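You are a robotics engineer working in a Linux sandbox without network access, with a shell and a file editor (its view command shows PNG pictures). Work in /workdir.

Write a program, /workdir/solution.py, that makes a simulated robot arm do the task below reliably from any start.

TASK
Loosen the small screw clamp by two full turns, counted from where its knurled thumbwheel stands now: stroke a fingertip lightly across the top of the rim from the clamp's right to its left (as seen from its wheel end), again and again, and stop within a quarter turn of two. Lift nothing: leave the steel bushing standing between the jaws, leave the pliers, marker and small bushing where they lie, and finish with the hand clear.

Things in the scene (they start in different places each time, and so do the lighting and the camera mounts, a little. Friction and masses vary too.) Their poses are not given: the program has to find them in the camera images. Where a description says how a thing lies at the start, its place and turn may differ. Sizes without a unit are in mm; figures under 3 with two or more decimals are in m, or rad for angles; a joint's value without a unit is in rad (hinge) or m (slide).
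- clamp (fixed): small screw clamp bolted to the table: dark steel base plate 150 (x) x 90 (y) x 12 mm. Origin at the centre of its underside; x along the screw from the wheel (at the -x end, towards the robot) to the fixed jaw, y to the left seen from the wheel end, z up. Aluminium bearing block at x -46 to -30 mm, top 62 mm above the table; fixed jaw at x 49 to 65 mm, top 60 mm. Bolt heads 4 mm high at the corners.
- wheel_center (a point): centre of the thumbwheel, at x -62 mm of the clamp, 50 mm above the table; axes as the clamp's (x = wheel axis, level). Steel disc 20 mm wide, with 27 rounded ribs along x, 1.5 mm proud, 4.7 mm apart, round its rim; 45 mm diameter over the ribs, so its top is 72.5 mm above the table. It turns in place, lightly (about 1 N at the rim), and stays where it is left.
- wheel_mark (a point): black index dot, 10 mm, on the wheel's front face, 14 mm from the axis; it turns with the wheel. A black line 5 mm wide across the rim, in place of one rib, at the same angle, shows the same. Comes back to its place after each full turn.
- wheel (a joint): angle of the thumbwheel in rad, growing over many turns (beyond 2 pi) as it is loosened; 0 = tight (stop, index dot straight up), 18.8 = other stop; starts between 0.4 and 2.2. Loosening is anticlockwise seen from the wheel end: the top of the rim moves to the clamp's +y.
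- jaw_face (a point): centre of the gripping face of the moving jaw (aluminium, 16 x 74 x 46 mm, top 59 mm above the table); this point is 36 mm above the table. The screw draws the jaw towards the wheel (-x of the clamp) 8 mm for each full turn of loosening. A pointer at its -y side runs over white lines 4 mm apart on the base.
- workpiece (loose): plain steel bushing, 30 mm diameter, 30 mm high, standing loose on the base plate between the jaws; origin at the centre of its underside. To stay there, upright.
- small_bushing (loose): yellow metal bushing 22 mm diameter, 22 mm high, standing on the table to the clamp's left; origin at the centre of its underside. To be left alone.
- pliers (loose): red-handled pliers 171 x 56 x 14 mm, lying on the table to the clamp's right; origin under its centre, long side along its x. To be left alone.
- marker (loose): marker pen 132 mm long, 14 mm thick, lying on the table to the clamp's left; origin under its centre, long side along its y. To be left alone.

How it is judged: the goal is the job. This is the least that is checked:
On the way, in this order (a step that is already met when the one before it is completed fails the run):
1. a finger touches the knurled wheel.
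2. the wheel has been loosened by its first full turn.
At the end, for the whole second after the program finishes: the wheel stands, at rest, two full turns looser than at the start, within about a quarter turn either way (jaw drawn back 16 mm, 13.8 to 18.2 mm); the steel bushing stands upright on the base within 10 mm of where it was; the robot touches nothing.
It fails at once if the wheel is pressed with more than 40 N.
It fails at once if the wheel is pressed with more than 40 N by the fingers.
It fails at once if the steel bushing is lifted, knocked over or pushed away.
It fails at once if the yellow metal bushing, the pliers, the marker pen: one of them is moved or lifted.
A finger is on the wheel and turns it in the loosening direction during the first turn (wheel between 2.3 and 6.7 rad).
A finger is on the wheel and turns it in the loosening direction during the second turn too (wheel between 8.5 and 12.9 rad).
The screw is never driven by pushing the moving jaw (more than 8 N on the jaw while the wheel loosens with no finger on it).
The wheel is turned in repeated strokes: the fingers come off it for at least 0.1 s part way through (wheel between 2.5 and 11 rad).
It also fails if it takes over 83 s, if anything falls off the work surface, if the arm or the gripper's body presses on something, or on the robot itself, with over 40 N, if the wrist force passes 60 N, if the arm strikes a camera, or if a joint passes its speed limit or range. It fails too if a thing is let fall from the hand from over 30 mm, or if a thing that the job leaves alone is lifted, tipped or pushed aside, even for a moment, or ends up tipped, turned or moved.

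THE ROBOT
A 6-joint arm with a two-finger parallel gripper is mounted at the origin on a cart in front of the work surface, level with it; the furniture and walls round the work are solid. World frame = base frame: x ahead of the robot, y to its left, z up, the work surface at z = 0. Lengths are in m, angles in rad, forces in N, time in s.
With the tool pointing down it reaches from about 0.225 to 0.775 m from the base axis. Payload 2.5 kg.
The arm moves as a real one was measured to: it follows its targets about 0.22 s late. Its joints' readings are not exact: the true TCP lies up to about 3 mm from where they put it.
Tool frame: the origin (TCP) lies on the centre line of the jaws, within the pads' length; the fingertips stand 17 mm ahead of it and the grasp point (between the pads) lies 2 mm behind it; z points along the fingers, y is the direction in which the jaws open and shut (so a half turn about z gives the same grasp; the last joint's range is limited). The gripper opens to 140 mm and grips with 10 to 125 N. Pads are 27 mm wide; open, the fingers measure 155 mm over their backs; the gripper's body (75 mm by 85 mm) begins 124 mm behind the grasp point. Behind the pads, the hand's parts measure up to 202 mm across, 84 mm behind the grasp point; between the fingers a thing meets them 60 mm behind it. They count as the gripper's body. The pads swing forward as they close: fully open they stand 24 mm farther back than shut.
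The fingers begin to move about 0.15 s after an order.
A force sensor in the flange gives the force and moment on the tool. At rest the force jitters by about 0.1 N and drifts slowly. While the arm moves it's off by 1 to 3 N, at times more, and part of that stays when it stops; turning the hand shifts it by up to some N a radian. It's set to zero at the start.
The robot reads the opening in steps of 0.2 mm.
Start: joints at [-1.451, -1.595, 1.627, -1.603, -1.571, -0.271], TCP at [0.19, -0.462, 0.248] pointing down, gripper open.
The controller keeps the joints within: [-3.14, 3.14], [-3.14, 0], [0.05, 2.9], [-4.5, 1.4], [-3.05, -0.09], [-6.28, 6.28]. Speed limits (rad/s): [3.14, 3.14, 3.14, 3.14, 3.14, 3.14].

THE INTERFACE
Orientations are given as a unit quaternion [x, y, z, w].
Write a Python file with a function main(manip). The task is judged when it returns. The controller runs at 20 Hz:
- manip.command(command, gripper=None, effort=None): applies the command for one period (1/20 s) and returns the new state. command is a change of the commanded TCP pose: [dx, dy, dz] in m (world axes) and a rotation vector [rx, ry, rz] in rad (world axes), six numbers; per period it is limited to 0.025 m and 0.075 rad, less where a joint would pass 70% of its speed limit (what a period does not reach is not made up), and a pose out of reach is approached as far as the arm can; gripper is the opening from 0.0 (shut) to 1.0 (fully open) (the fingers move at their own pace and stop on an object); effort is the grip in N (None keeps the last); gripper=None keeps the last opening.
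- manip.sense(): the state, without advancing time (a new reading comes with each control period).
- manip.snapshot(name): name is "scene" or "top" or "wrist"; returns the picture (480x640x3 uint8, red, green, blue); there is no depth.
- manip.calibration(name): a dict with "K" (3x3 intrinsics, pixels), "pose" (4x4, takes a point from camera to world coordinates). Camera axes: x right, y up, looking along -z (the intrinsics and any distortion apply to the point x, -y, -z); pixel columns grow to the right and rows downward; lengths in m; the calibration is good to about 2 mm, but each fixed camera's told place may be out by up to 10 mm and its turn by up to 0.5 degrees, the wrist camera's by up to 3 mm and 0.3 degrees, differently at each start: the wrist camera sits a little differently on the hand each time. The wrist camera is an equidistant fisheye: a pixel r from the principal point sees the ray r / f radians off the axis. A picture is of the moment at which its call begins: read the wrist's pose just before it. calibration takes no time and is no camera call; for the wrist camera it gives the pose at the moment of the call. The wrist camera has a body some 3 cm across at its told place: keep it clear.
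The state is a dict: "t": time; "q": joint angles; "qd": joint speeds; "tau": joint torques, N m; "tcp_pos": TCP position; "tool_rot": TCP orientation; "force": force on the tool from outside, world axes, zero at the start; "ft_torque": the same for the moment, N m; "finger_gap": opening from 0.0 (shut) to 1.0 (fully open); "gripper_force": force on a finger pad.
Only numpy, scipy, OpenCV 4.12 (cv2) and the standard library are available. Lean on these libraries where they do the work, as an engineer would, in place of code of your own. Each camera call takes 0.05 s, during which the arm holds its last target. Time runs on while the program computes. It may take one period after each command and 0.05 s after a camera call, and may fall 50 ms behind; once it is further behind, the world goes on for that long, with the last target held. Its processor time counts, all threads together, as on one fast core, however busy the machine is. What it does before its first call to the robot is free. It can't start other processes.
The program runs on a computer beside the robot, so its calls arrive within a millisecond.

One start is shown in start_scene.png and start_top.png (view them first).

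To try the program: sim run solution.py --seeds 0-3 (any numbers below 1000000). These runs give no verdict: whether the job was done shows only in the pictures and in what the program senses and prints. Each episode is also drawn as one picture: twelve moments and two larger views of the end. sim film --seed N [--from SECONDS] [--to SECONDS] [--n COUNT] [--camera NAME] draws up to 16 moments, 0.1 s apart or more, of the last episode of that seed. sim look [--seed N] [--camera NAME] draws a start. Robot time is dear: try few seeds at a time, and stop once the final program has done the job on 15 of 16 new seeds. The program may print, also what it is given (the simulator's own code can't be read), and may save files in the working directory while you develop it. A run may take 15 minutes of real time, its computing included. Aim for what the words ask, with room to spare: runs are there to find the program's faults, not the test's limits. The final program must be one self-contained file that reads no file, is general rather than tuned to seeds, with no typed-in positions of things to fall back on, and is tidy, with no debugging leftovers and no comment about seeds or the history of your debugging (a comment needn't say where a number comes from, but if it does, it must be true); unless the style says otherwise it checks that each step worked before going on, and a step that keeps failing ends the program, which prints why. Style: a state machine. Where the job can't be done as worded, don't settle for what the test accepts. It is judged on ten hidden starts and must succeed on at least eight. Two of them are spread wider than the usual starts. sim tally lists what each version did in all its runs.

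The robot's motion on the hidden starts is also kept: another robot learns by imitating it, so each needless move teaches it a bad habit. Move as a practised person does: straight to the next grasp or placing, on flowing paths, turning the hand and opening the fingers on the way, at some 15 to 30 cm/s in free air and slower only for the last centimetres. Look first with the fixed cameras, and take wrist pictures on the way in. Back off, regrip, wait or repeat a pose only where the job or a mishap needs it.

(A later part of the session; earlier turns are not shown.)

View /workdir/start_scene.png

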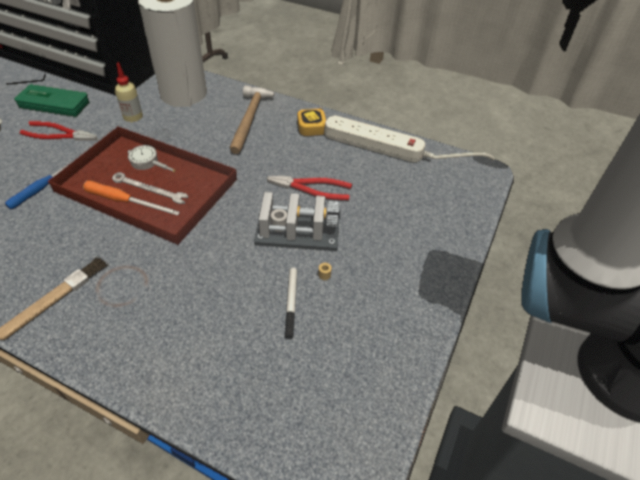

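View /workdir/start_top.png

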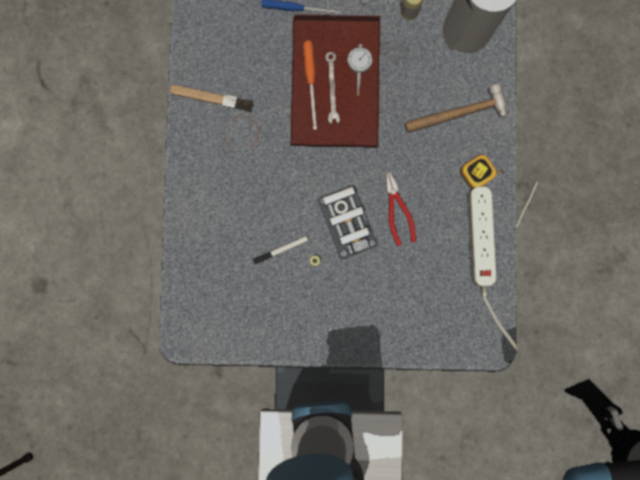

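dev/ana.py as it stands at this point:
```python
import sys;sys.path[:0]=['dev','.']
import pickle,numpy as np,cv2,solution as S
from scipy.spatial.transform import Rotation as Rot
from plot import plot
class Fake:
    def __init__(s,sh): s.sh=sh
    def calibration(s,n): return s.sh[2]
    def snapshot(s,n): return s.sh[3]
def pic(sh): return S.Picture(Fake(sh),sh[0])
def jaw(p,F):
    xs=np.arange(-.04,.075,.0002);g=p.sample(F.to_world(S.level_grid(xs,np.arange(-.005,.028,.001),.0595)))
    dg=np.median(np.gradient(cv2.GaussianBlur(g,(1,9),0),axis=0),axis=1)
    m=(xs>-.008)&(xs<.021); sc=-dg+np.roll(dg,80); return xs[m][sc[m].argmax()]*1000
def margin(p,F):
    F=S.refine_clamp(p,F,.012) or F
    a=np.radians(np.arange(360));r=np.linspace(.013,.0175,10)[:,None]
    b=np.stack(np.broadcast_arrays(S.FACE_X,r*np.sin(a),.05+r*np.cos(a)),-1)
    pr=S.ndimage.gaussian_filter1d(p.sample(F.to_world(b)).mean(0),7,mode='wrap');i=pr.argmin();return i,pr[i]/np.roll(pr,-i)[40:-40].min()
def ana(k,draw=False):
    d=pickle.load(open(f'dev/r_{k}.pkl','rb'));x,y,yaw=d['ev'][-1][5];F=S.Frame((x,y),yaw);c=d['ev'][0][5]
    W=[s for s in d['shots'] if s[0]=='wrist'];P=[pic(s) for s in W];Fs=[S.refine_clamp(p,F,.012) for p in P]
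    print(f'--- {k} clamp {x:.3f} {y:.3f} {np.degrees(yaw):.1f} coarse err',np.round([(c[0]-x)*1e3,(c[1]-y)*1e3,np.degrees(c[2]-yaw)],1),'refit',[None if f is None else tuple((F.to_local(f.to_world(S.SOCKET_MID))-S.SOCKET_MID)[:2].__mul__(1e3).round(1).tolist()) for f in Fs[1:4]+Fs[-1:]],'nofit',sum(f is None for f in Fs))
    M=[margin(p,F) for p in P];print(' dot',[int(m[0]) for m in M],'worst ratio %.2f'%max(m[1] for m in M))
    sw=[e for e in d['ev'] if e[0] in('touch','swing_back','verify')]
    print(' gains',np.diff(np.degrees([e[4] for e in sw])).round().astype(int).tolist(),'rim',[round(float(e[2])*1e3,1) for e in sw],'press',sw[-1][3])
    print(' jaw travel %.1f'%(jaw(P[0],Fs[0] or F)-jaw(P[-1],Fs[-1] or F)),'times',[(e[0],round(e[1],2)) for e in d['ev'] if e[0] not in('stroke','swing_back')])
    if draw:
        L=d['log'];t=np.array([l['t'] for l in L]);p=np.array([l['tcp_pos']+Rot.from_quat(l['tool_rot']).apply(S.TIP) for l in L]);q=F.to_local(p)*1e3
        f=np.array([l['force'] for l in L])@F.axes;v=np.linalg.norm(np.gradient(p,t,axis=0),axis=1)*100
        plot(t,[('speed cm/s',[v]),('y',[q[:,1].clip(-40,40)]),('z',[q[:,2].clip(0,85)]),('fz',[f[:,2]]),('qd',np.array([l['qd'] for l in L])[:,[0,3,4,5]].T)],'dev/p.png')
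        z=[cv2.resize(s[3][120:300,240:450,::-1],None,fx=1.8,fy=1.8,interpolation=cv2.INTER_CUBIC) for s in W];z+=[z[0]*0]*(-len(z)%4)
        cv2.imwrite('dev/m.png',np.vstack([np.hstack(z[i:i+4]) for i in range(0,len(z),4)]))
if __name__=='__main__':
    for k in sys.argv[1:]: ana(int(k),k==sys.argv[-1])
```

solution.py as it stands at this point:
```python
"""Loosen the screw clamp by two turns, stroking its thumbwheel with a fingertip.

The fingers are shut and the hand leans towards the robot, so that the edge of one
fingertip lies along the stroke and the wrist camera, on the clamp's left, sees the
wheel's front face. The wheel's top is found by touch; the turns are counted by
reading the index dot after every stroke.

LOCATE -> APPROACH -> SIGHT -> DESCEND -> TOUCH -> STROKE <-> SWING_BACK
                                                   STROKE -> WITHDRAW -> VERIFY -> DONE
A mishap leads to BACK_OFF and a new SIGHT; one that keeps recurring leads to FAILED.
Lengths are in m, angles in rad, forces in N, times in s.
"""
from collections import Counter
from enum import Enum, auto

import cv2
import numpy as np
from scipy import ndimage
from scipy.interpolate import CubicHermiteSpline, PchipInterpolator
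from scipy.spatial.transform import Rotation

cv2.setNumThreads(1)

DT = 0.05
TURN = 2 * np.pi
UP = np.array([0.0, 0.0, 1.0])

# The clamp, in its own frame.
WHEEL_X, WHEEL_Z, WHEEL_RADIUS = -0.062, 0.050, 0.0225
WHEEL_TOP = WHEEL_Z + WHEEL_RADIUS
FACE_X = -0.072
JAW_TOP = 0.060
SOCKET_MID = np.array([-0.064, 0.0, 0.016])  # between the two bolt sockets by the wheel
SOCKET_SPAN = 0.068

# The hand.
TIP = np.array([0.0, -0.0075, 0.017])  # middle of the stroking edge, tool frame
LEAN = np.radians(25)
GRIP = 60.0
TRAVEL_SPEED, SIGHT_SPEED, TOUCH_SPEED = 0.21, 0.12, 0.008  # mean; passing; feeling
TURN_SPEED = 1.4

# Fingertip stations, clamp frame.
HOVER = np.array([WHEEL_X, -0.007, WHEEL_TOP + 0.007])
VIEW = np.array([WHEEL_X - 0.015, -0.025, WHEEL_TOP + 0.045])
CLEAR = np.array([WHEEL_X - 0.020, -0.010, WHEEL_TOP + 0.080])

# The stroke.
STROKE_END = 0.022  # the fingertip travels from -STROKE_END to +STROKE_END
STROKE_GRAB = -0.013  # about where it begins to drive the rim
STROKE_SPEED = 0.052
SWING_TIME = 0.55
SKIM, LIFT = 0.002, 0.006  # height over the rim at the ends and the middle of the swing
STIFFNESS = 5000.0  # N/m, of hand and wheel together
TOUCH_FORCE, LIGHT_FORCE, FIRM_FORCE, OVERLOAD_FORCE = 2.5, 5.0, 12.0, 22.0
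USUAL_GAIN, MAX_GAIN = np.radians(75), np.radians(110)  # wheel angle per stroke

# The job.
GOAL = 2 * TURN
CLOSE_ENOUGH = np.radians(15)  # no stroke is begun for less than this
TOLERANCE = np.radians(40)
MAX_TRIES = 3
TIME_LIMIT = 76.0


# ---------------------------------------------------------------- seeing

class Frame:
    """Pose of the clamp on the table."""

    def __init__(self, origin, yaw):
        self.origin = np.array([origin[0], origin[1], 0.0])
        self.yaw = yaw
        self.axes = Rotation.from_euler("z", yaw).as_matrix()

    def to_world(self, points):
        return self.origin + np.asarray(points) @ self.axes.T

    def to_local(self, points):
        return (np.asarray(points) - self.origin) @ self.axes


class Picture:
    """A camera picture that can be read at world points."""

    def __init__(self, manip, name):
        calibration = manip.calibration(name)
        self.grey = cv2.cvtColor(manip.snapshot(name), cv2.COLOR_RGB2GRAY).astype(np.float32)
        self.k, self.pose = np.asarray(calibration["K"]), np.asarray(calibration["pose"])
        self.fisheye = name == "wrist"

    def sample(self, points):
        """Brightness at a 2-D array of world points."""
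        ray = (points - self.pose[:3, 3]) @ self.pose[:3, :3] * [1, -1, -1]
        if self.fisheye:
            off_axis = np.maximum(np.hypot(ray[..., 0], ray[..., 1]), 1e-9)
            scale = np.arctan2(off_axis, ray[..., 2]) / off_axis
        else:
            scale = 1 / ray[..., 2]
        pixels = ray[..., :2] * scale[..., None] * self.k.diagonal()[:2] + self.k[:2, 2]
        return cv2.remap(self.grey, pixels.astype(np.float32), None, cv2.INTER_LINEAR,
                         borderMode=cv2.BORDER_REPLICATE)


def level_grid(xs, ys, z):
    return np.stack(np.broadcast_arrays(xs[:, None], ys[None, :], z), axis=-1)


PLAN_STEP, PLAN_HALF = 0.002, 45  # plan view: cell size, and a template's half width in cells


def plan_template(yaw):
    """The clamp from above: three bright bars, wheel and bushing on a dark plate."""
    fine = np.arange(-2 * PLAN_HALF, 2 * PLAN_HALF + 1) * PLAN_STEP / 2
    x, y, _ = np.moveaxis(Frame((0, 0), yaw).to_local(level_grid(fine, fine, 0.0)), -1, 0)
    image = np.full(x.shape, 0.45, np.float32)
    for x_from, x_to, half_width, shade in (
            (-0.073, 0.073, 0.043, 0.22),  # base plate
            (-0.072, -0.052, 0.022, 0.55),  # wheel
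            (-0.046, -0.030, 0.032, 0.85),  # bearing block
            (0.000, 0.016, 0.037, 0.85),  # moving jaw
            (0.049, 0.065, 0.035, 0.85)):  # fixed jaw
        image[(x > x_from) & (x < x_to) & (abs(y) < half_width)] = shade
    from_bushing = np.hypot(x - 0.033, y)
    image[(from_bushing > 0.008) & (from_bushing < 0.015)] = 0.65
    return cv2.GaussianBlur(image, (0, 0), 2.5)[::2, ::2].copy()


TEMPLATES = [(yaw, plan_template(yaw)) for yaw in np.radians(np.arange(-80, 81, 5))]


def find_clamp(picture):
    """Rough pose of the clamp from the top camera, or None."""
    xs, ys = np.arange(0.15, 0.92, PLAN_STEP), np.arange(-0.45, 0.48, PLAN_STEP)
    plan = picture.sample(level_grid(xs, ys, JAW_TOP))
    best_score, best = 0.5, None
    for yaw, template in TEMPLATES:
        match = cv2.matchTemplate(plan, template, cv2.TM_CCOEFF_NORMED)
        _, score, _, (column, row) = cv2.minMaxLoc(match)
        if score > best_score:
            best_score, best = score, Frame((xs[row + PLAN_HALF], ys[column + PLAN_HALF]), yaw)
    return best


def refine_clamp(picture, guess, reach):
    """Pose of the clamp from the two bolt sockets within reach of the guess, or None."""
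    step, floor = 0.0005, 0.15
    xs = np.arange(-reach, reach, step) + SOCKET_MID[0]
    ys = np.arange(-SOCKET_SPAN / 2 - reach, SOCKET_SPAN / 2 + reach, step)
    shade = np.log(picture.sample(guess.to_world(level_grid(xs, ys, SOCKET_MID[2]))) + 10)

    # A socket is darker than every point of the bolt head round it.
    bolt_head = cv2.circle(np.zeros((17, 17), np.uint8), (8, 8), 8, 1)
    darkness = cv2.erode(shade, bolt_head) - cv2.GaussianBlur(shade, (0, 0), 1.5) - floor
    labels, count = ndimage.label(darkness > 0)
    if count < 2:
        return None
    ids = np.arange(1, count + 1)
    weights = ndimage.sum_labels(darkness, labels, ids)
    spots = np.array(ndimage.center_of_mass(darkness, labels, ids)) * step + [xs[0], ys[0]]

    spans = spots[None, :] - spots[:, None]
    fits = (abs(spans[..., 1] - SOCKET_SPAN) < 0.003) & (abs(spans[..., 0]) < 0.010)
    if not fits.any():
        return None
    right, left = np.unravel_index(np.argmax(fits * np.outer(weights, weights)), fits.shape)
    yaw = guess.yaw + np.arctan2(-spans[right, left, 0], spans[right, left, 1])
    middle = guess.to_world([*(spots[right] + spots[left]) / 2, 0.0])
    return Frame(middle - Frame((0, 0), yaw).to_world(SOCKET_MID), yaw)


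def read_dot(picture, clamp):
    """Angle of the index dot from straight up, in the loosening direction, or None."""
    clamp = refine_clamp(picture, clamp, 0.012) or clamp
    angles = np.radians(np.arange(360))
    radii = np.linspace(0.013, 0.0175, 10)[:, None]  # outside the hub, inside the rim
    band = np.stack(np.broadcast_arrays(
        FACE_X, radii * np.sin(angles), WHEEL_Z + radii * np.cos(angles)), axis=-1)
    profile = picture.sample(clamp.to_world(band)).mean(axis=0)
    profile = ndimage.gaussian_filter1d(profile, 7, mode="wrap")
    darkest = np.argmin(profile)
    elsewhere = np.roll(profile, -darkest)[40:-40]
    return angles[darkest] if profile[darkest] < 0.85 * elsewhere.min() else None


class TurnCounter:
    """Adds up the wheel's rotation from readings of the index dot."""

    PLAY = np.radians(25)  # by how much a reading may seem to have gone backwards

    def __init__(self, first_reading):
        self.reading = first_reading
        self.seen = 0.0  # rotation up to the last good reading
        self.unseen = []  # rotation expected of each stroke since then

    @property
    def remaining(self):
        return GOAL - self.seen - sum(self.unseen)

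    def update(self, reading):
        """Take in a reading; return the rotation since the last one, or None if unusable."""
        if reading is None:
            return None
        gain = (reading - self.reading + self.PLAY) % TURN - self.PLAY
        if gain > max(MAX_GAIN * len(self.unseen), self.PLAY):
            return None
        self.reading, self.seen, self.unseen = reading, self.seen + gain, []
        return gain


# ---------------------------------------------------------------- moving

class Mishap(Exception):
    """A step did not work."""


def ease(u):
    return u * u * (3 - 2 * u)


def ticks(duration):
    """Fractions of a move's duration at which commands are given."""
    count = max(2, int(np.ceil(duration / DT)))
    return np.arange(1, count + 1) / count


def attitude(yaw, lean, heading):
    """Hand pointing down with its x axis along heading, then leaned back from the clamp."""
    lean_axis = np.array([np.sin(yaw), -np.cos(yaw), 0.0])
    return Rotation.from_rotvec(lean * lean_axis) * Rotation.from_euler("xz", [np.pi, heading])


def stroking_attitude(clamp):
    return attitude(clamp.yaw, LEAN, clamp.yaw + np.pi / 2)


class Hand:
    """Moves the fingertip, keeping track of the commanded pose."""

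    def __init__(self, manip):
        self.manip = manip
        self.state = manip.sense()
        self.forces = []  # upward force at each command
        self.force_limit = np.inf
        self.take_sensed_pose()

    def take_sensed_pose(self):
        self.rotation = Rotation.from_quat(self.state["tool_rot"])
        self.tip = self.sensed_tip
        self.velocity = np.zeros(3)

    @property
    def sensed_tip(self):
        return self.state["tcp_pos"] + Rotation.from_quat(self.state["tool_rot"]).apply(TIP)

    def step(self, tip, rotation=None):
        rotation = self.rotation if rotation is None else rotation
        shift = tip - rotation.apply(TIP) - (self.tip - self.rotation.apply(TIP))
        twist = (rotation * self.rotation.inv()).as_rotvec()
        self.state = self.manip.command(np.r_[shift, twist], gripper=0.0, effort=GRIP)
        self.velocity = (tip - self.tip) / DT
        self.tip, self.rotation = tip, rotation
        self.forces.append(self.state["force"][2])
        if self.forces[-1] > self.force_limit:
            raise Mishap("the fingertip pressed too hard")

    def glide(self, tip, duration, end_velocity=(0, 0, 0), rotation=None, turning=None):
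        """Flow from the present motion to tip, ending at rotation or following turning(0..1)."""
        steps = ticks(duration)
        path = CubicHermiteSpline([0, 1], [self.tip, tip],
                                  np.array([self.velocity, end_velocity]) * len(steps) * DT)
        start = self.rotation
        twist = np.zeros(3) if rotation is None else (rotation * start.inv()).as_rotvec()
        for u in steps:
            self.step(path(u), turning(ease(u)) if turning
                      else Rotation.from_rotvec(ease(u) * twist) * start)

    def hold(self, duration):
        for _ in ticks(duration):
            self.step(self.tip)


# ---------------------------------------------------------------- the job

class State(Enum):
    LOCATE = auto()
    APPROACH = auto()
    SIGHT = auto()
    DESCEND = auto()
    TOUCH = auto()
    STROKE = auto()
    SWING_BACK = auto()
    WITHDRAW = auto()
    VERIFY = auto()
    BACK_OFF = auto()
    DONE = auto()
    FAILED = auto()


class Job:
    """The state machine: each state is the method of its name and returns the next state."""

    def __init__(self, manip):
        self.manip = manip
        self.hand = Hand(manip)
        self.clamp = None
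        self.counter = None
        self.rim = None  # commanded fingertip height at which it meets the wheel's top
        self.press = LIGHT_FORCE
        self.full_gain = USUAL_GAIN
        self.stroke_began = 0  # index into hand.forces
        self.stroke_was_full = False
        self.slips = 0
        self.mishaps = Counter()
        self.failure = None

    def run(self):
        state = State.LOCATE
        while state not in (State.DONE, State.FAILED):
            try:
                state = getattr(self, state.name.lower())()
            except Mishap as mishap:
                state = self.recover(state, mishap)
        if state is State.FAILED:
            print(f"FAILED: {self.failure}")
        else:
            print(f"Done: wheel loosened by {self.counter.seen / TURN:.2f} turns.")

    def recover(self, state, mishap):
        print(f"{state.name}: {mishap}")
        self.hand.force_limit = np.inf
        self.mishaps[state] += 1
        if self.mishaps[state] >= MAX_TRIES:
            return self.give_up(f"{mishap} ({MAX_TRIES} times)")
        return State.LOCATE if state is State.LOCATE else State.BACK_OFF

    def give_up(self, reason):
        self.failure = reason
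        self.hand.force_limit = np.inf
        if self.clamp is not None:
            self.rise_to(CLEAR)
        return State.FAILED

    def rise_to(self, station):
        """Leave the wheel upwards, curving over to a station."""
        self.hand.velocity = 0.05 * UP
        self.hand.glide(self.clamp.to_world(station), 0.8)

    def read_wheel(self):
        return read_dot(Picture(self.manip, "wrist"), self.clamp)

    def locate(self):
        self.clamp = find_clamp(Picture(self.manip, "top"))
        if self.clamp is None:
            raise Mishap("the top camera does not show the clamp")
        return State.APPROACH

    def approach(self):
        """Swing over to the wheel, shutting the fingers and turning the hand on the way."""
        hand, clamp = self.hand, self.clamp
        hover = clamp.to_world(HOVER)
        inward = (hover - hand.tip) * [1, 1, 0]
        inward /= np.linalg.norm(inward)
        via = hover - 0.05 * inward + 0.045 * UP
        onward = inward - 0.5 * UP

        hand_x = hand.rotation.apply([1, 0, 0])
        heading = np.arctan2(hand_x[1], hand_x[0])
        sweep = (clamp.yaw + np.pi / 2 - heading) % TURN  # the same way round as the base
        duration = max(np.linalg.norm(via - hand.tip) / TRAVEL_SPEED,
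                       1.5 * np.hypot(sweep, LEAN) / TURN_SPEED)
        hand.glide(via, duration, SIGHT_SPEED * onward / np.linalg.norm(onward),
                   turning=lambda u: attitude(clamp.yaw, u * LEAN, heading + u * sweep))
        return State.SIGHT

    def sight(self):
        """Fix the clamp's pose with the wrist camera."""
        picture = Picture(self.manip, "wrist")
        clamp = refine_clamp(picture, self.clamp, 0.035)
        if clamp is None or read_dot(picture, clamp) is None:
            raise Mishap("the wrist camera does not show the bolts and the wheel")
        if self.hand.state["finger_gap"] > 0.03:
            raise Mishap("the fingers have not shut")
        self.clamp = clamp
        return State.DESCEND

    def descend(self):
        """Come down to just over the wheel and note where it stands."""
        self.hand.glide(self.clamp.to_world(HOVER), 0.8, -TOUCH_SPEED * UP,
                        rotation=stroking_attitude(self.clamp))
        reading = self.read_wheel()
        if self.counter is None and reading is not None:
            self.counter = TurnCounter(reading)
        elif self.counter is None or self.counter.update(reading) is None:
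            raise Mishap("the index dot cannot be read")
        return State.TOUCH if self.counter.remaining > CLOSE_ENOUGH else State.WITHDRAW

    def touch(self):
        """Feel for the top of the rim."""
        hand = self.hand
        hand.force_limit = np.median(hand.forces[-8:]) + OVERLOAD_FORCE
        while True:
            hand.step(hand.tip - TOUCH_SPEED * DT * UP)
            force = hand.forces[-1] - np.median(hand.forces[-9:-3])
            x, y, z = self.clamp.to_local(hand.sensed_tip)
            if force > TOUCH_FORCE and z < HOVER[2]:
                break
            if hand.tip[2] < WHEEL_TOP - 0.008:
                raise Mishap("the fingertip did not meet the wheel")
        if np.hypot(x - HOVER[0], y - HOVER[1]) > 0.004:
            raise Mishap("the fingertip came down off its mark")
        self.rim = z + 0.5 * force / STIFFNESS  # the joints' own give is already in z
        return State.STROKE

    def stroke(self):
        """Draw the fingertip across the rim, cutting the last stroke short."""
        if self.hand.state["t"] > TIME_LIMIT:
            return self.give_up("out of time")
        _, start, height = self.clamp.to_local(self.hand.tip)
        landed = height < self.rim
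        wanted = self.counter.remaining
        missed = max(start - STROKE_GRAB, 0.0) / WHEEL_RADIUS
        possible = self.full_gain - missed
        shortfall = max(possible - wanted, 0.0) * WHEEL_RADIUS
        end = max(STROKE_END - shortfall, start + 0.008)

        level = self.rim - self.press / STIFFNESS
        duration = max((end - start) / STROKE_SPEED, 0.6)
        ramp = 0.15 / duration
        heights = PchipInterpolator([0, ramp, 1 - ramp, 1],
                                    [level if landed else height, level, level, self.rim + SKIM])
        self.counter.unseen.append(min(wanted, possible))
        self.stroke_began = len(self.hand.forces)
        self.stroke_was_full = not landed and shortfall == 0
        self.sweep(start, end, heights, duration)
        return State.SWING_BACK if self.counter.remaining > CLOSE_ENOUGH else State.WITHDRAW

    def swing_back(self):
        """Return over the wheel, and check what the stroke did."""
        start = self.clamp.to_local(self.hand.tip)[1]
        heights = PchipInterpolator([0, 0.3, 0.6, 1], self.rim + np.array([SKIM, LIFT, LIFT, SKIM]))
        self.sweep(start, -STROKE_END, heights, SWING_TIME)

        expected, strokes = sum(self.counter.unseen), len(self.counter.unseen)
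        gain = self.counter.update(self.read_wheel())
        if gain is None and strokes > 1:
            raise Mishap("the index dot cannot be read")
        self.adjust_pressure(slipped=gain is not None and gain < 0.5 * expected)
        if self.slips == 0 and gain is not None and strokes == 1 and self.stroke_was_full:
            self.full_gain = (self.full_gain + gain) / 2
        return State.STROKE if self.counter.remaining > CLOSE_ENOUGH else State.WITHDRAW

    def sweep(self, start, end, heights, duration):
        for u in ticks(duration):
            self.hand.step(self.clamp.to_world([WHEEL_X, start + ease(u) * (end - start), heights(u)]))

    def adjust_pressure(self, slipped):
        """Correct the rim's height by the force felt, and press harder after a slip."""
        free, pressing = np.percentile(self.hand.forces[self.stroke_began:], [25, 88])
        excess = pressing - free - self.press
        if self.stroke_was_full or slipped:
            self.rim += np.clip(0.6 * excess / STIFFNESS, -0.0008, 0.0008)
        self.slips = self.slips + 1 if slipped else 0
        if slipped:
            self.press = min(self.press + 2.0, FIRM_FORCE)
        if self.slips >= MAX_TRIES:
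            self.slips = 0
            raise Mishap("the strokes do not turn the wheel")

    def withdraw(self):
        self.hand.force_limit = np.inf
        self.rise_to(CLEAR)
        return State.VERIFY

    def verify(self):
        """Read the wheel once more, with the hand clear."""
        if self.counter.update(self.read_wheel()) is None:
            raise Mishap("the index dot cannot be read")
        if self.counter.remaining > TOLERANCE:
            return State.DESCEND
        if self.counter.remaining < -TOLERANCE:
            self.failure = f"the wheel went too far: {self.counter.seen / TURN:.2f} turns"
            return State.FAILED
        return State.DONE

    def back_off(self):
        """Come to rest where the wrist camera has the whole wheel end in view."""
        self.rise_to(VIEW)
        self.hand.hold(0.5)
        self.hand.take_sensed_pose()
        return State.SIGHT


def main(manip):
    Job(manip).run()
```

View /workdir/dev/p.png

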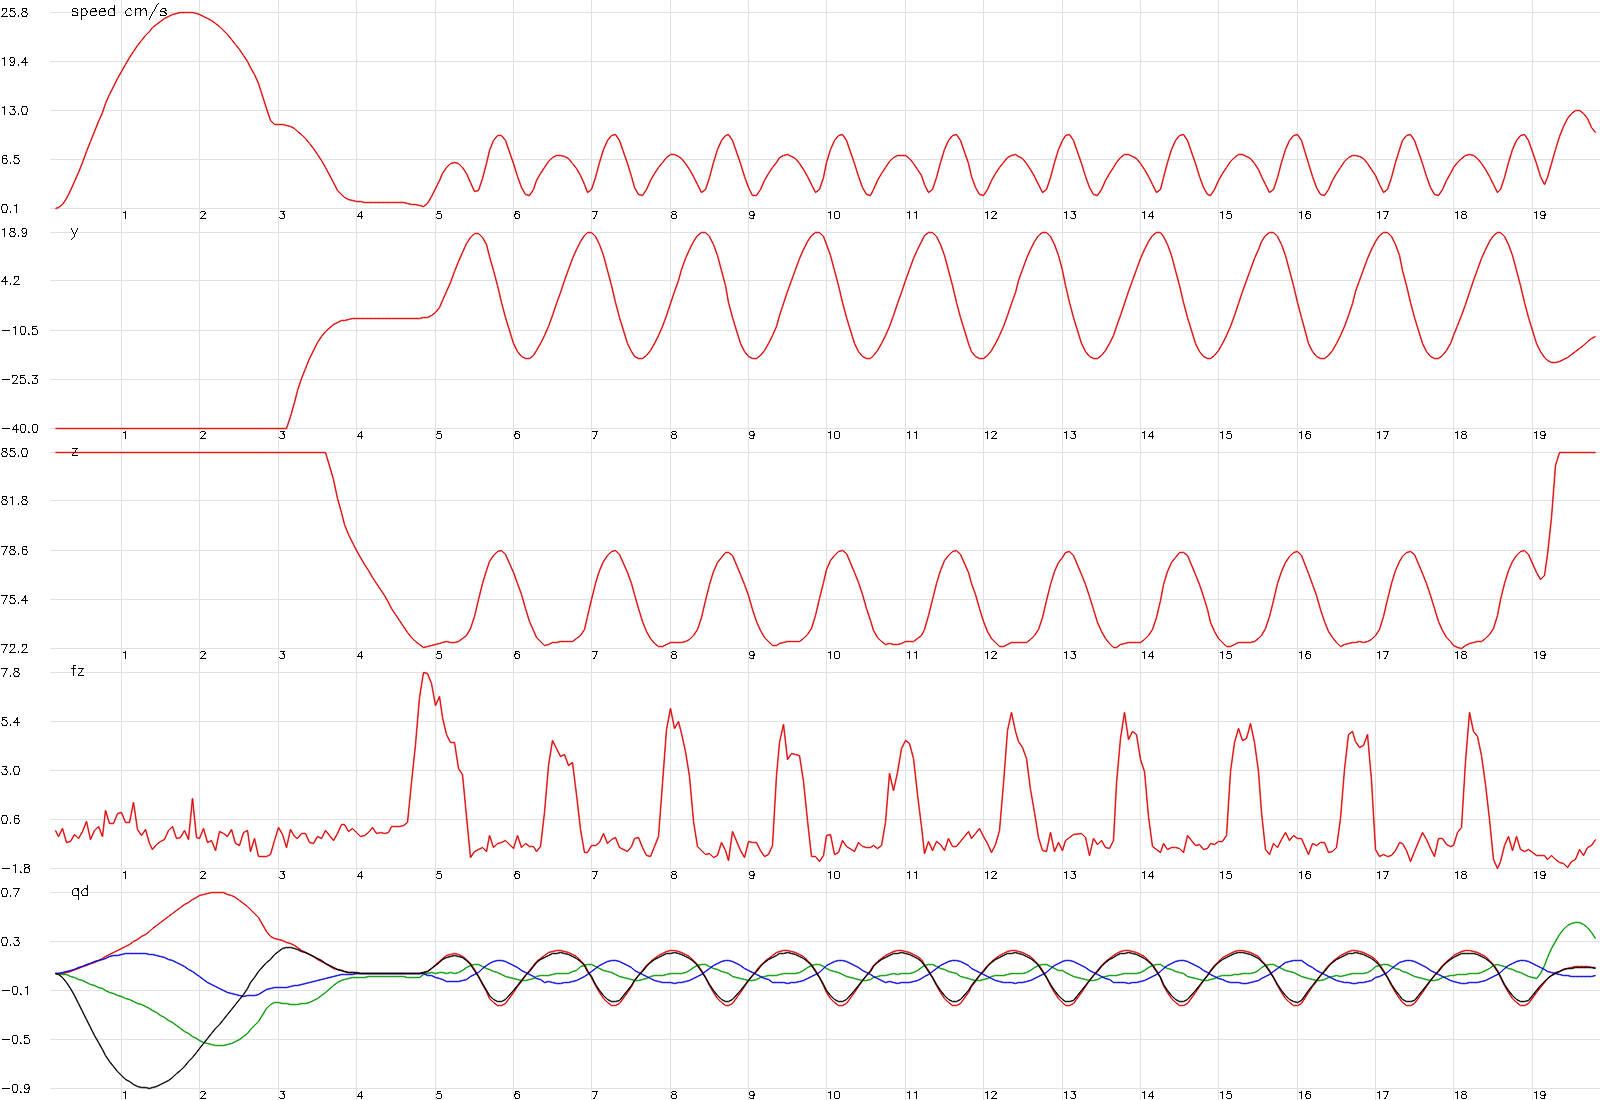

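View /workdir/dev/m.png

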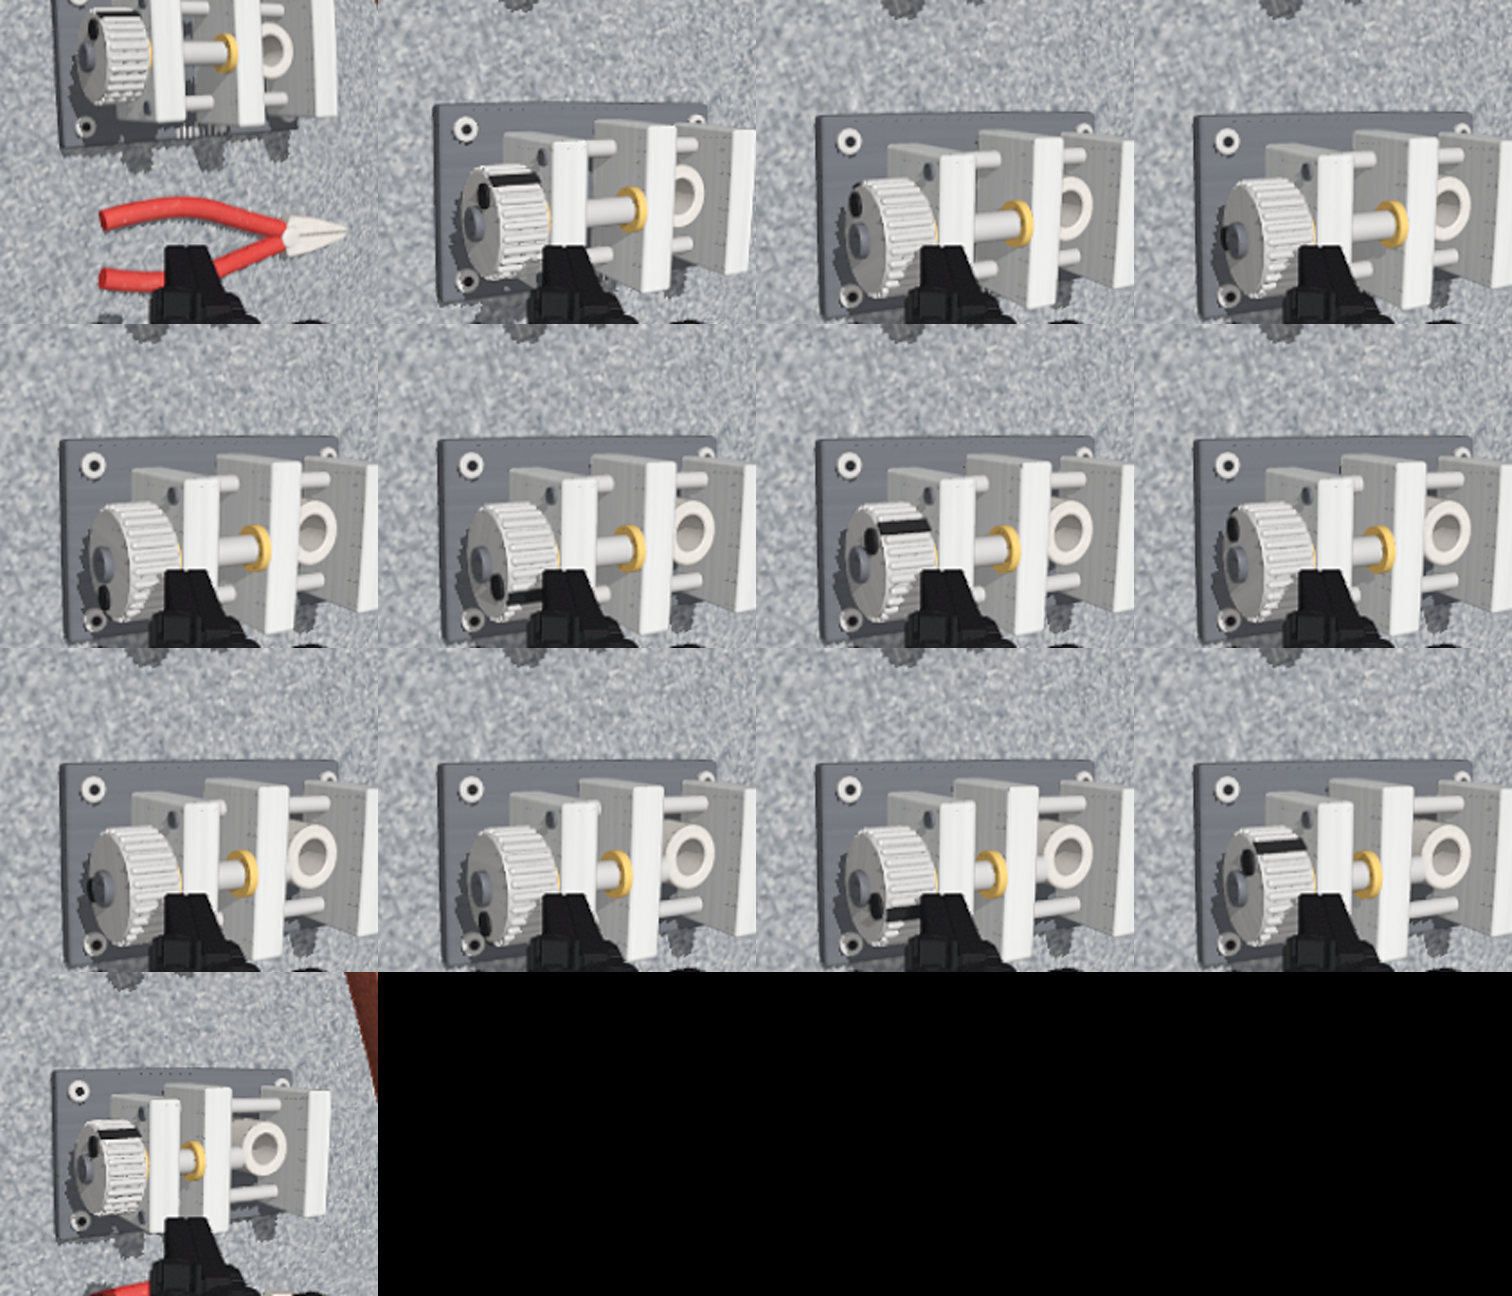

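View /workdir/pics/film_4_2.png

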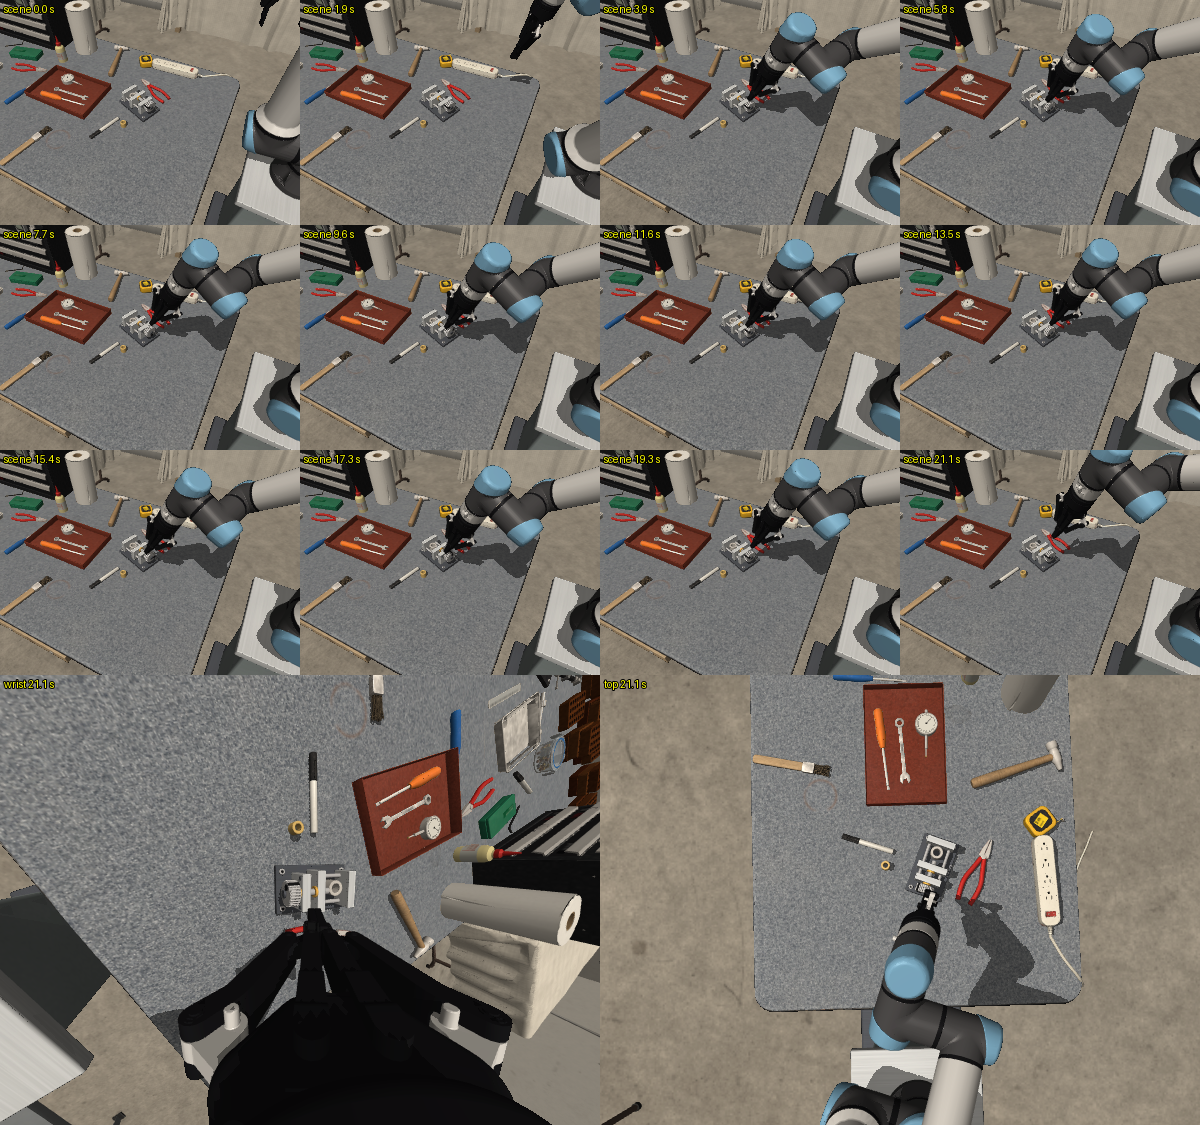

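```bash
cd /workdir; sim run dev/rec.py --seeds 6,8,11 | grep -v picture; python3 dev/ana.py 1 2 3
cat > dev/fit.py <<'E'
from ana import *
from scipy.optimize import least_squares
def centroid(p,F):
    u=np.arange(-.023,.0231,.0004);Z,Y=np.meshgrid(u,u,indexing='ij')
    g=p.sample(F.to_world(np.stack([np.full(Y.shape,-.072),Y,Z+.05],-1)))
    a=np.radians(margin(p,F)[0]);near=np.hypot(Y-.015*np.sin(a),Z-.015*np.cos(a))<.005
    b=cv2.GaussianBlur(g,(0,0),3);b[~near]=999;i=np.unravel_index(b.argmin(),b.shape)
    lab,_=S.ndimage.label(g<b[i]+22);m=lab==lab[i];return Y[m].mean(),Z[m].mean(),m.sum()*.16,np.degrees(a)
for k in sys.argv[1:]:
    d=pickle.load(open(f'dev/r_{k}.pkl','rb'));x,y,yaw=d['ev'][-1][5];F0=S.Frame((x,y),yaw);O=[]
    for s in d['shots'][1:]:
        p=pic(s);F=S.refine_clamp(p,F0,.012)
        if F is None: continue
        y,z,A,a=centroid(p,F)
        if 45<A<100 and not 150<a<220:O.append((y,z,F.to_local(p.pose[:3,3])))
    def res(q):
        r=[]
        for y,z,c in O:
            P=np.array([-.072,y,z+.05]);P=c+(P-c)*(q[0]/1e3-c[0])/(P[0]-c[0]);r.append(np.hypot(P[1]*1e3-q[1],P[2]*1e3-50)-14)
        return r
    r=least_squares(res,[-72,0]);print(k,len(O),r.x.round(2),np.round(r.fun,1))
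E
python3 dev/fit.py 0 1 2 3
```

```text
seed 6: ran (21.95 s)
  peaks (forces smoothed over 0.04 s; joint_speed as a share of its limit): {'wrist_N': 10.3, 'joint_speed': 0.32}
  printed:
    Done: wheel loosened by 2.02 turns.
    saved 1
seed 8: ran (21.1 s)
  peaks (forces smoothed over 0.04 s; joint_speed as a share of its limit): {'wrist_N': 9.67, 'joint_speed': 0.36}
  printed:
    Done: wheel loosened by 2.00 turns.
    saved 3
seed 11: ran (21.75 s)
  peaks (forces smoothed over 0.04 s; joint_speed as a share of its limit): {'wrist_N': 8.77, 'joint_speed': 0.36}
  printed:
    Done: wheel loosened by 2.03 turns.
    saved 2
3 run
--- 1 clamp 0.554 0.060 -5.8 coarse err [ 0.4 -2.3  0.8] refit [(1.0, -0.5), (1.0, -0.6), (1.0, -0.6), (0.7, -0.7)] nofit 0
 dot [100, 102, 151, 218, 276, 0, 80, 148, 214, 274, 359, 67, 110] worst ratio 0.47
 gains [49, 67, 58, 84, 80, 68, 66, 60, 85, 68, 43] rim [73.2, 73.2, 73.1, 73.0, 73.1, 73.0, 73.0, 73.0, 73.0, 73.1, 73.1, 73.1] press 5.0
 jaw travel 16.0 times [('locate', 0.0), ('approach', 2.95), ('sight', 2.95), ('descend', 3.8), ('touch', 4.95), ('withdraw', 20.6), ('verify', 20.6)]
--- 2 clamp 0.511 -0.117 -12.9 coarse err [-11.1   3.4  -2.1] refit [(1.0, -0.7), (0.9, -2.0), (1.0, -2.0), (1.1, -1.5)] nofit 0
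 dot [86, 86, 137, 196, 258, 339, 65, 140, 204, 260, 346, 65, 96] worst ratio 0.66
 gains [51, 59, 62, 81, 86, 75, 64, 56, 86, 79, 31] rim [73.3, 73.3, 73.2, 73.2, 73.2, 73.2, 73.2, 73.2, 73.2, 73.2, 73.2, 73.2] press 5.0
 jaw travel 15.2 times [('locate', 0.0), ('approach', 2.8), ('sight', 2.8), ('descend', 3.65), ('touch', 4.75), ('withdraw', 20.4), ('verify', 20.4)]
--- 3 clamp 0.508 0.100 15.3 coarse err [ 0.3 -2.4 -0.3] refit [(0.4, -0.5), (0.3, -1.0), (0.3, -1.0), (0.4, -0.9)] nofit 0
 dot [127, 131, 172, 238, 312, 37, 123, 180, 245, 322, 49, 130] worst ratio 0.69
 gains [41, 66, 74, 85, 86, 57, 65, 77, 87, 81] rim [73.4, 73.4, 73.3, 73.3, 73.2, 73.3, 73.3, 73.3, 73.3, 73.3, 73.3] press 5.0
 jaw travel 15.8 times [('locate', 0.0), ('approach', 3.35), ('sight', 3.35), ('descend', 4.2), ('touch', 5.3), ('withdraw', 19.75), ('verify', 19.75)]
0 11 [-7.337e+01  2.000e-02] [-0.1  0.1  0.   0.   0.1  0.   0.1  0.  -0.1  0.  -0.1]
1 10 [-73.04   0.22] [ 0.1  0.2  0.3  0.2  0.   0.4  0.3  0.2 -0.2  0.1]
2 11 [-73.37   0.08] [ 0.2  0.1 -0.1 -0.1  0.  -0.1 -0.1 -0.1 -0.1 -0.1 -0.1]
3 10 [-73.39   0.28] [ 0.2  0.3 -0.2  0.6 -0.4  0.  -0.2  0.5 -0.3  0.2]
```

```bash
cd /workdir; python3 - <<'E'
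s=open('solution.py').read()
def rep(a,b):
    global s
    assert s.count(a)==1,a
    s=s.replace(a,b)
rep("FACE_X = -0.072\n","DOT_X = -0.0733  # the index dot stands a little proud of the wheel's face\n")
rep("        FACE_X, radii","        DOT_X, radii")
rep("np.linspace(0.013, 0.0175, 10)","np.linspace(0.012, 0.017, 10)")
rep('''    clamp = refine_clamp(picture, clamp, 0.012) or clamp
''','')
rep('''        return read_dot(Picture(self.manip, "wrist"), self.clamp)
''','''        picture = Picture(self.manip, "wrist")
        self.last_seen = refine_clamp(picture, self.last_seen, 0.012) or self.last_seen
        return read_dot(picture, self.last_seen)
''')
rep('''        self.clamp = None
''','''        self.clamp = None  # the pose that the hand works to
        self.last_seen = None  # the pose in the latest wrist picture
''')
rep("        self.clamp = clamp\n","        self.clamp = self.last_seen = clamp\n")
rep('''CLOSE_ENOUGH = np.radians(15)  # no stroke is begun for less than this
''','''CLOSE_ENOUGH = np.radians(20)  # no further stroke is planned for less than this
''')
rep('''            self.full_gain = (self.full_gain + gain) / 2
        return State.STROKE if self.counter.remaining > CLOSE_ENOUGH else State.WITHDRAW''','''            self.full_gain = (self.full_gain + gain) / 2
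        return State.STROKE if self.counter.remaining > CLOSE_ENOUGH / 2 else State.WITHDRAW''')
rep('''            return State.DESCEND
        if self.counter.remaining < -TOL''','''            raise Mishap("the wheel stands short of two turns")
        if self.counter.remaining < -TOL''')
rep('''        """Come to rest where the wrist camera has the whole wheel end in view."""
        self.rise_to(VIEW)
''','''        """Come to rest with the wheel end in view, from a new side if the last view failed."""
        self.rise_to(VIEW + self.mishaps[State.SIGHT] * VIEW_SHIFT)
''')
rep("CLEAR = np","VIEW_SHIFT = np.array([-0.015, -0.015, 0.0])\nCLEAR = np")
rep("STROKE_GRAB = -0.013","STROKE_GRAB = -0.016")
rep("USUAL_GAIN, MAX_GAIN = np.radians(75)","USUAL_GAIN, MAX_GAIN = np.radians(73)")
open('solution.py','w').write(s)
a=open('dev/ana.py').read().replace('S.FACE_X','S.DOT_X').replace('linspace(.013,.0175','linspace(.012,.017')
a=a.replace("return xs[m][sc[m].argmax()]*1000","m2=(xs>.06)&(xs<.07); m=(xs>-.002)&(xs<.021); return (xs[m][(-dg)[m].argmax()]-xs[m2][(-dg)[m2].argmax()])*1000 if 0 else xs[m][sc[m].argmax()]*1000").replace("jaw(P[0],Fs[0] or F)","jaw(P[1],Fs[1] or F)")
open('dev/ana.py','w').write(a)
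E
python3 dev/ana.py 0 1 2 3 | grep -E 'dot|jaw' | cut -c1-110
cat > dev/stress.py <<'E'
from ana import *
rng=np.random.default_rng(0)
def deg(im,kind):
    f=im.astype(np.float32)
    if kind=='dim': f=f*.35+rng.normal(0,3,f.shape)
    if kind=='glare': f=f*.55+110+rng.normal(0,3,f.shape)
    if kind=='bright': f=f*1.6
    if kind=='blur': f=cv2.GaussianBlur(f,(0,0),1.3)
    return f.clip(0,255).astype(np.uint8)
for kind in('none','dim','glare','bright','blur'):
    n=nf=nd=bad=cf=0;worst=0
    for k in sys.argv[1:]:
        d=pickle.load(open(f'dev/r_{k}.pkl','rb'));x,y,yaw=d['ev'][-1][5];F0=S.Frame((x,y),yaw)
        s=d['shots'][0];C=S.find_clamp(pic((*s[:3],deg(s[3],kind))));cf+=C is None or np.linalg.norm(C.origin-F0.origin)>.025
        for i,s in enumerate(d['shots'][1:]):
            p0=pic(s);R=S.refine_clamp(p0,F0,.012) or F0;a0=S.read_dot(p0,R)
            p=pic((*s[:3],deg(s[3],kind)));G=S.Frame(F0.origin[:2]+rng.uniform(-.018,.018,2),yaw+rng.uniform(-.09,.09))
            F=S.refine_clamp(p,G,.035);n+=1
            if F is None: nf+=1;continue
            if np.linalg.norm(F.to_world(S.SOCKET_MID)-R.to_world(S.SOCKET_MID))>.001: bad+=1;print(kind,k,i,'bad');continue
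            a=S.read_dot(p,F)
            if a is None or a0 is None: nd+=1
            else: worst=max(worst,abs((a-a0+np.pi)%S.TURN-np.pi))
    print(kind,'n',n,'coarse fail',cf,'nofit',nf,'badfit',bad,'nodot',nd,'worst deg',np.degrees(worst).round())
E
python3 dev/stress.py 0 1 2 3
cat > dev/kin.py <<'E'
from ana import *
D=[.1625,0,0,.1333,.0997,.0996];A=[0,-.425,-.3922,0,0,0];AL=[np.pi/2,0,0,np.pi/2,-np.pi/2,0]
def fk(q,L):
    T=np.diag([-1.,-1,1,1]);Ts=[T]
    for t,d,a,al in zip(q,D,A,AL):
        c,s,ca,sa=np.cos(t),np.sin(t),np.cos(al),np.sin(al)
        T=T@np.array([[c,-s*ca,s*sa,a*c],[s,c*ca,-c*sa,a*s],[0,sa,ca,d],[0,0,0,1]]);Ts.append(T)
    return T@L,Ts
s0=pickle.load(open('dev/cap_0.pkl','rb'))['s']
def M(s):T=np.eye(4);T[:3,:3]=Rot.from_quat(s['tool_rot']).as_matrix();T[:3,3]=s['tcp_pos'];return T
L=np.linalg.inv(fk(s0['q'],np.eye(4))[0])@M(s0);print(L.round(3))
l=pickle.load(open('dev/r_0.pkl','rb'))['log'][100];print('fk check',abs(fk(l['q'],L)[0]-M(l)).max())
class Sim:
    def __init__(s):s.s=dict(s0);s.q=s0['q'].copy();s.Q=[s.q];s.C=[]
    def sense(s):return s.s
    def command(s,c,**k):
        s.C.append(c);s.s=dict(s.s,tcp_pos=s.s['tcp_pos']+c[:3],tool_rot=(Rot.from_rotvec(c[3:])*Rot.from_quat(s.s['tool_rot'])).as_quat());G=M(s.s);q=s.q.copy()
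        for _ in range(3):
            T,Ts=fk(q,L);J=np.array([np.r_[np.cross(t[:3,2],T[:3,3]-t[:3,3]),t[:3,2]] for t in Ts[:6]]).T
            q+=np.linalg.solve(J,np.r_[G[:3,3]-T[:3,3],Rot.from_matrix(G[:3,:3]@T[:3,:3].T).as_rotvec()])
        s.q=q;s.Q.append(q);return s.s
for x in(.42,.56,.72):
  for y in(-.22,0,.25):
    for yaw in(-45,45):
        m=Sim();j=S.Job(m);j.clamp=S.Frame((x,y),np.radians(yaw));j.approach();j.hand.glide(j.clamp.to_world(S.HOVER),.8,rotation=S.stroking_attitude(j.clamp))
        Q=np.array(m.Q);C=np.array(m.C);print(x,y,yaw,'T',len(C)/20,'qd share %.2f'%(abs(np.diff(Q,axis=0)).max()*20/3.14),'step %.3f %.3f'%(np.linalg.norm(C[:,:3],axis=1).max(),np.linalg.norm(C[:,3:],axis=1).max()),'q',Q[-1].round(2),'q3max %.2f'%Q[:,2].max())
E
python3 dev/kin.py
```

```text
 dot [62, 62, 118, 189, 259, 334, 50, 122, 199, 269, 344, 57, 58] worst ratio 0.39
 jaw travel 15.6 times [('locate', 0.0), ('approach', 2.75), ('sight', 2.75), ('descend', 3.6), ('touch', 4.75
 dot [87, 90, 143, 219, 289, 1, 70, 139, 215, 287, 0, 60, 96] worst ratio 0.29
 jaw travel 16.2 times [('locate', 0.0), ('approach', 2.95), ('sight', 2.95), ('descend', 3.8), ('touch', 4.95
 dot [73, 74, 127, 196, 269, 343, 58, 130, 205, 272, 350, 58, 82] worst ratio 0.34
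 jaw travel 15.6 times [('locate', 0.0), ('approach', 2.8), ('sight', 2.8), ('descend', 3.65), ('touch', 4.75)
 dot [118, 119, 170, 245, 320, 33, 111, 180, 255, 328, 44, 118] worst ratio 0.31
 jaw travel 16.0 times [('locate', 0.0), ('approach', 3.35), ('sight', 3.35), ('descend', 4.2), ('touch', 5.3)
none n 51 coarse fail 0 nofit 0 badfit 0 nodot 0 worst deg 0.0
dim n 51 coarse fail 0 nofit 0 badfit 0 nodot 0 worst deg 3.0
glare n 51 coarse fail 0 nofit 0 badfit 0 nodot 0 worst deg 2.0
bright n 51 coarse fail 0 nofit 0 badfit 0 nodot 0 worst deg 1.0
blur n 51 coarse fail 0 nofit 0 badfit 0 nodot 0 worst deg 5.0
[[ 0.     1.     0.    -0.001]
 [-1.     0.    -0.    -0.   ]
 [-0.    -0.     1.     0.227]
 [ 0.     0.     0.     1.   ]]
fk check 0.0009544503447151964
0.42 -0.22 -45 T 3.0 qd share 0.37 step 0.009 0.069 q [-0.78 -2.    2.53 -2.53 -1.57 -1.57] q3max 2.53
0.42 -0.22 45 T 4.65 qd share 0.44 step 0.006 0.069 q [-1.2  -1.58  2.04 -1.85 -1.17 -3.6 ] q3max 2.04
0.42 0 -45 T 3.15 qd share 0.39 step 0.015 0.064 q [ 0.01 -1.96  2.47 -2.4  -1.88 -0.82] q3max 2.47
0.42 0 45 T 4.65 qd share 0.42 step 0.007 0.069 q [-0.91 -1.98  2.38 -1.91 -1.14 -3.28] q3max 2.38
0.42 0.25 -45 T 4.3 qd share 0.50 step 0.014 0.043 q [ 0.67 -1.53  2.06 -2.16 -2.   -0.13] q3max 2.30
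0.42 0.25 45 T 4.65 qd share 0.37 step 0.012 0.069 q [-0.11 -1.98  2.48 -2.35 -1.24 -2.41] q3max 2.48
0.56 -0.22 -45 T 3.0 qd share 0.29 step 0.012 0.069 q [-0.52 -1.58  2.22 -2.63 -1.68 -1.33] q3max 2.22
0.56 -0.22 45 T 4.65 qd share 0.41 step 0.006 0.069 q [-0.95 -1.35  1.81 -1.96 -1.14 -3.33] q3max 1.81
0.56 0 -45 T 3.45 qd share 0.30 step 0.015 0.057 q [ 0.01 -1.58  2.18 -2.5  -1.88 -0.83] q3max 2.24
0.56 0 45 T 4.65 qd share 0.38 step 0.009 0.069 q [-0.63 -1.59  2.13 -2.18 -1.14 -2.98] q3max 2.13
0.56 0.25 -45 T 4.5 qd share 0.36 step 0.015 0.041 q [ 0.51 -1.31  1.82 -2.21 -1.99 -0.3 ] q3max 2.19
0.56 0.25 45 T 4.65 qd share 0.33 step 0.013 0.069 q [-0.07 -1.58  2.18 -2.47 -1.25 -2.38] q3max 2.18
0.72 -0.22 -45 T 3.25 qd share 0.20 step 0.015 0.062 q [-0.38 -1.23  1.8  -2.54 -1.74 -1.2 ] q3max 1.94
0.72 -0.22 45 T 4.65 qd share 0.37 step 0.009 0.069 q [-0.75 -1.05  1.42 -1.95 -1.13 -3.11] q3max 1.63
0.72 0 -45 T 3.9 qd share 0.25 step 0.015 0.049 q [ 0.   -1.23  1.76 -2.42 -1.88 -0.83] q3max 2.02
0.72 0 45 T 4.65 qd share 0.34 step 0.011 0.069 q [-0.47 -1.23  1.72 -2.2  -1.16 -2.79] q3max 1.76
0.72 0.25 -45 T 4.85 qd share 0.28 step 0.015 0.037 q [ 0.4  -1.03  1.43 -2.14 -1.97 -0.42] q3max 2.05
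0.72 0.25 45 T 4.65 qd share 0.28 step 0.014 0.069 q [-0.05 -1.22  1.75 -2.4  -1.25 -2.36] q3max 1.91
```

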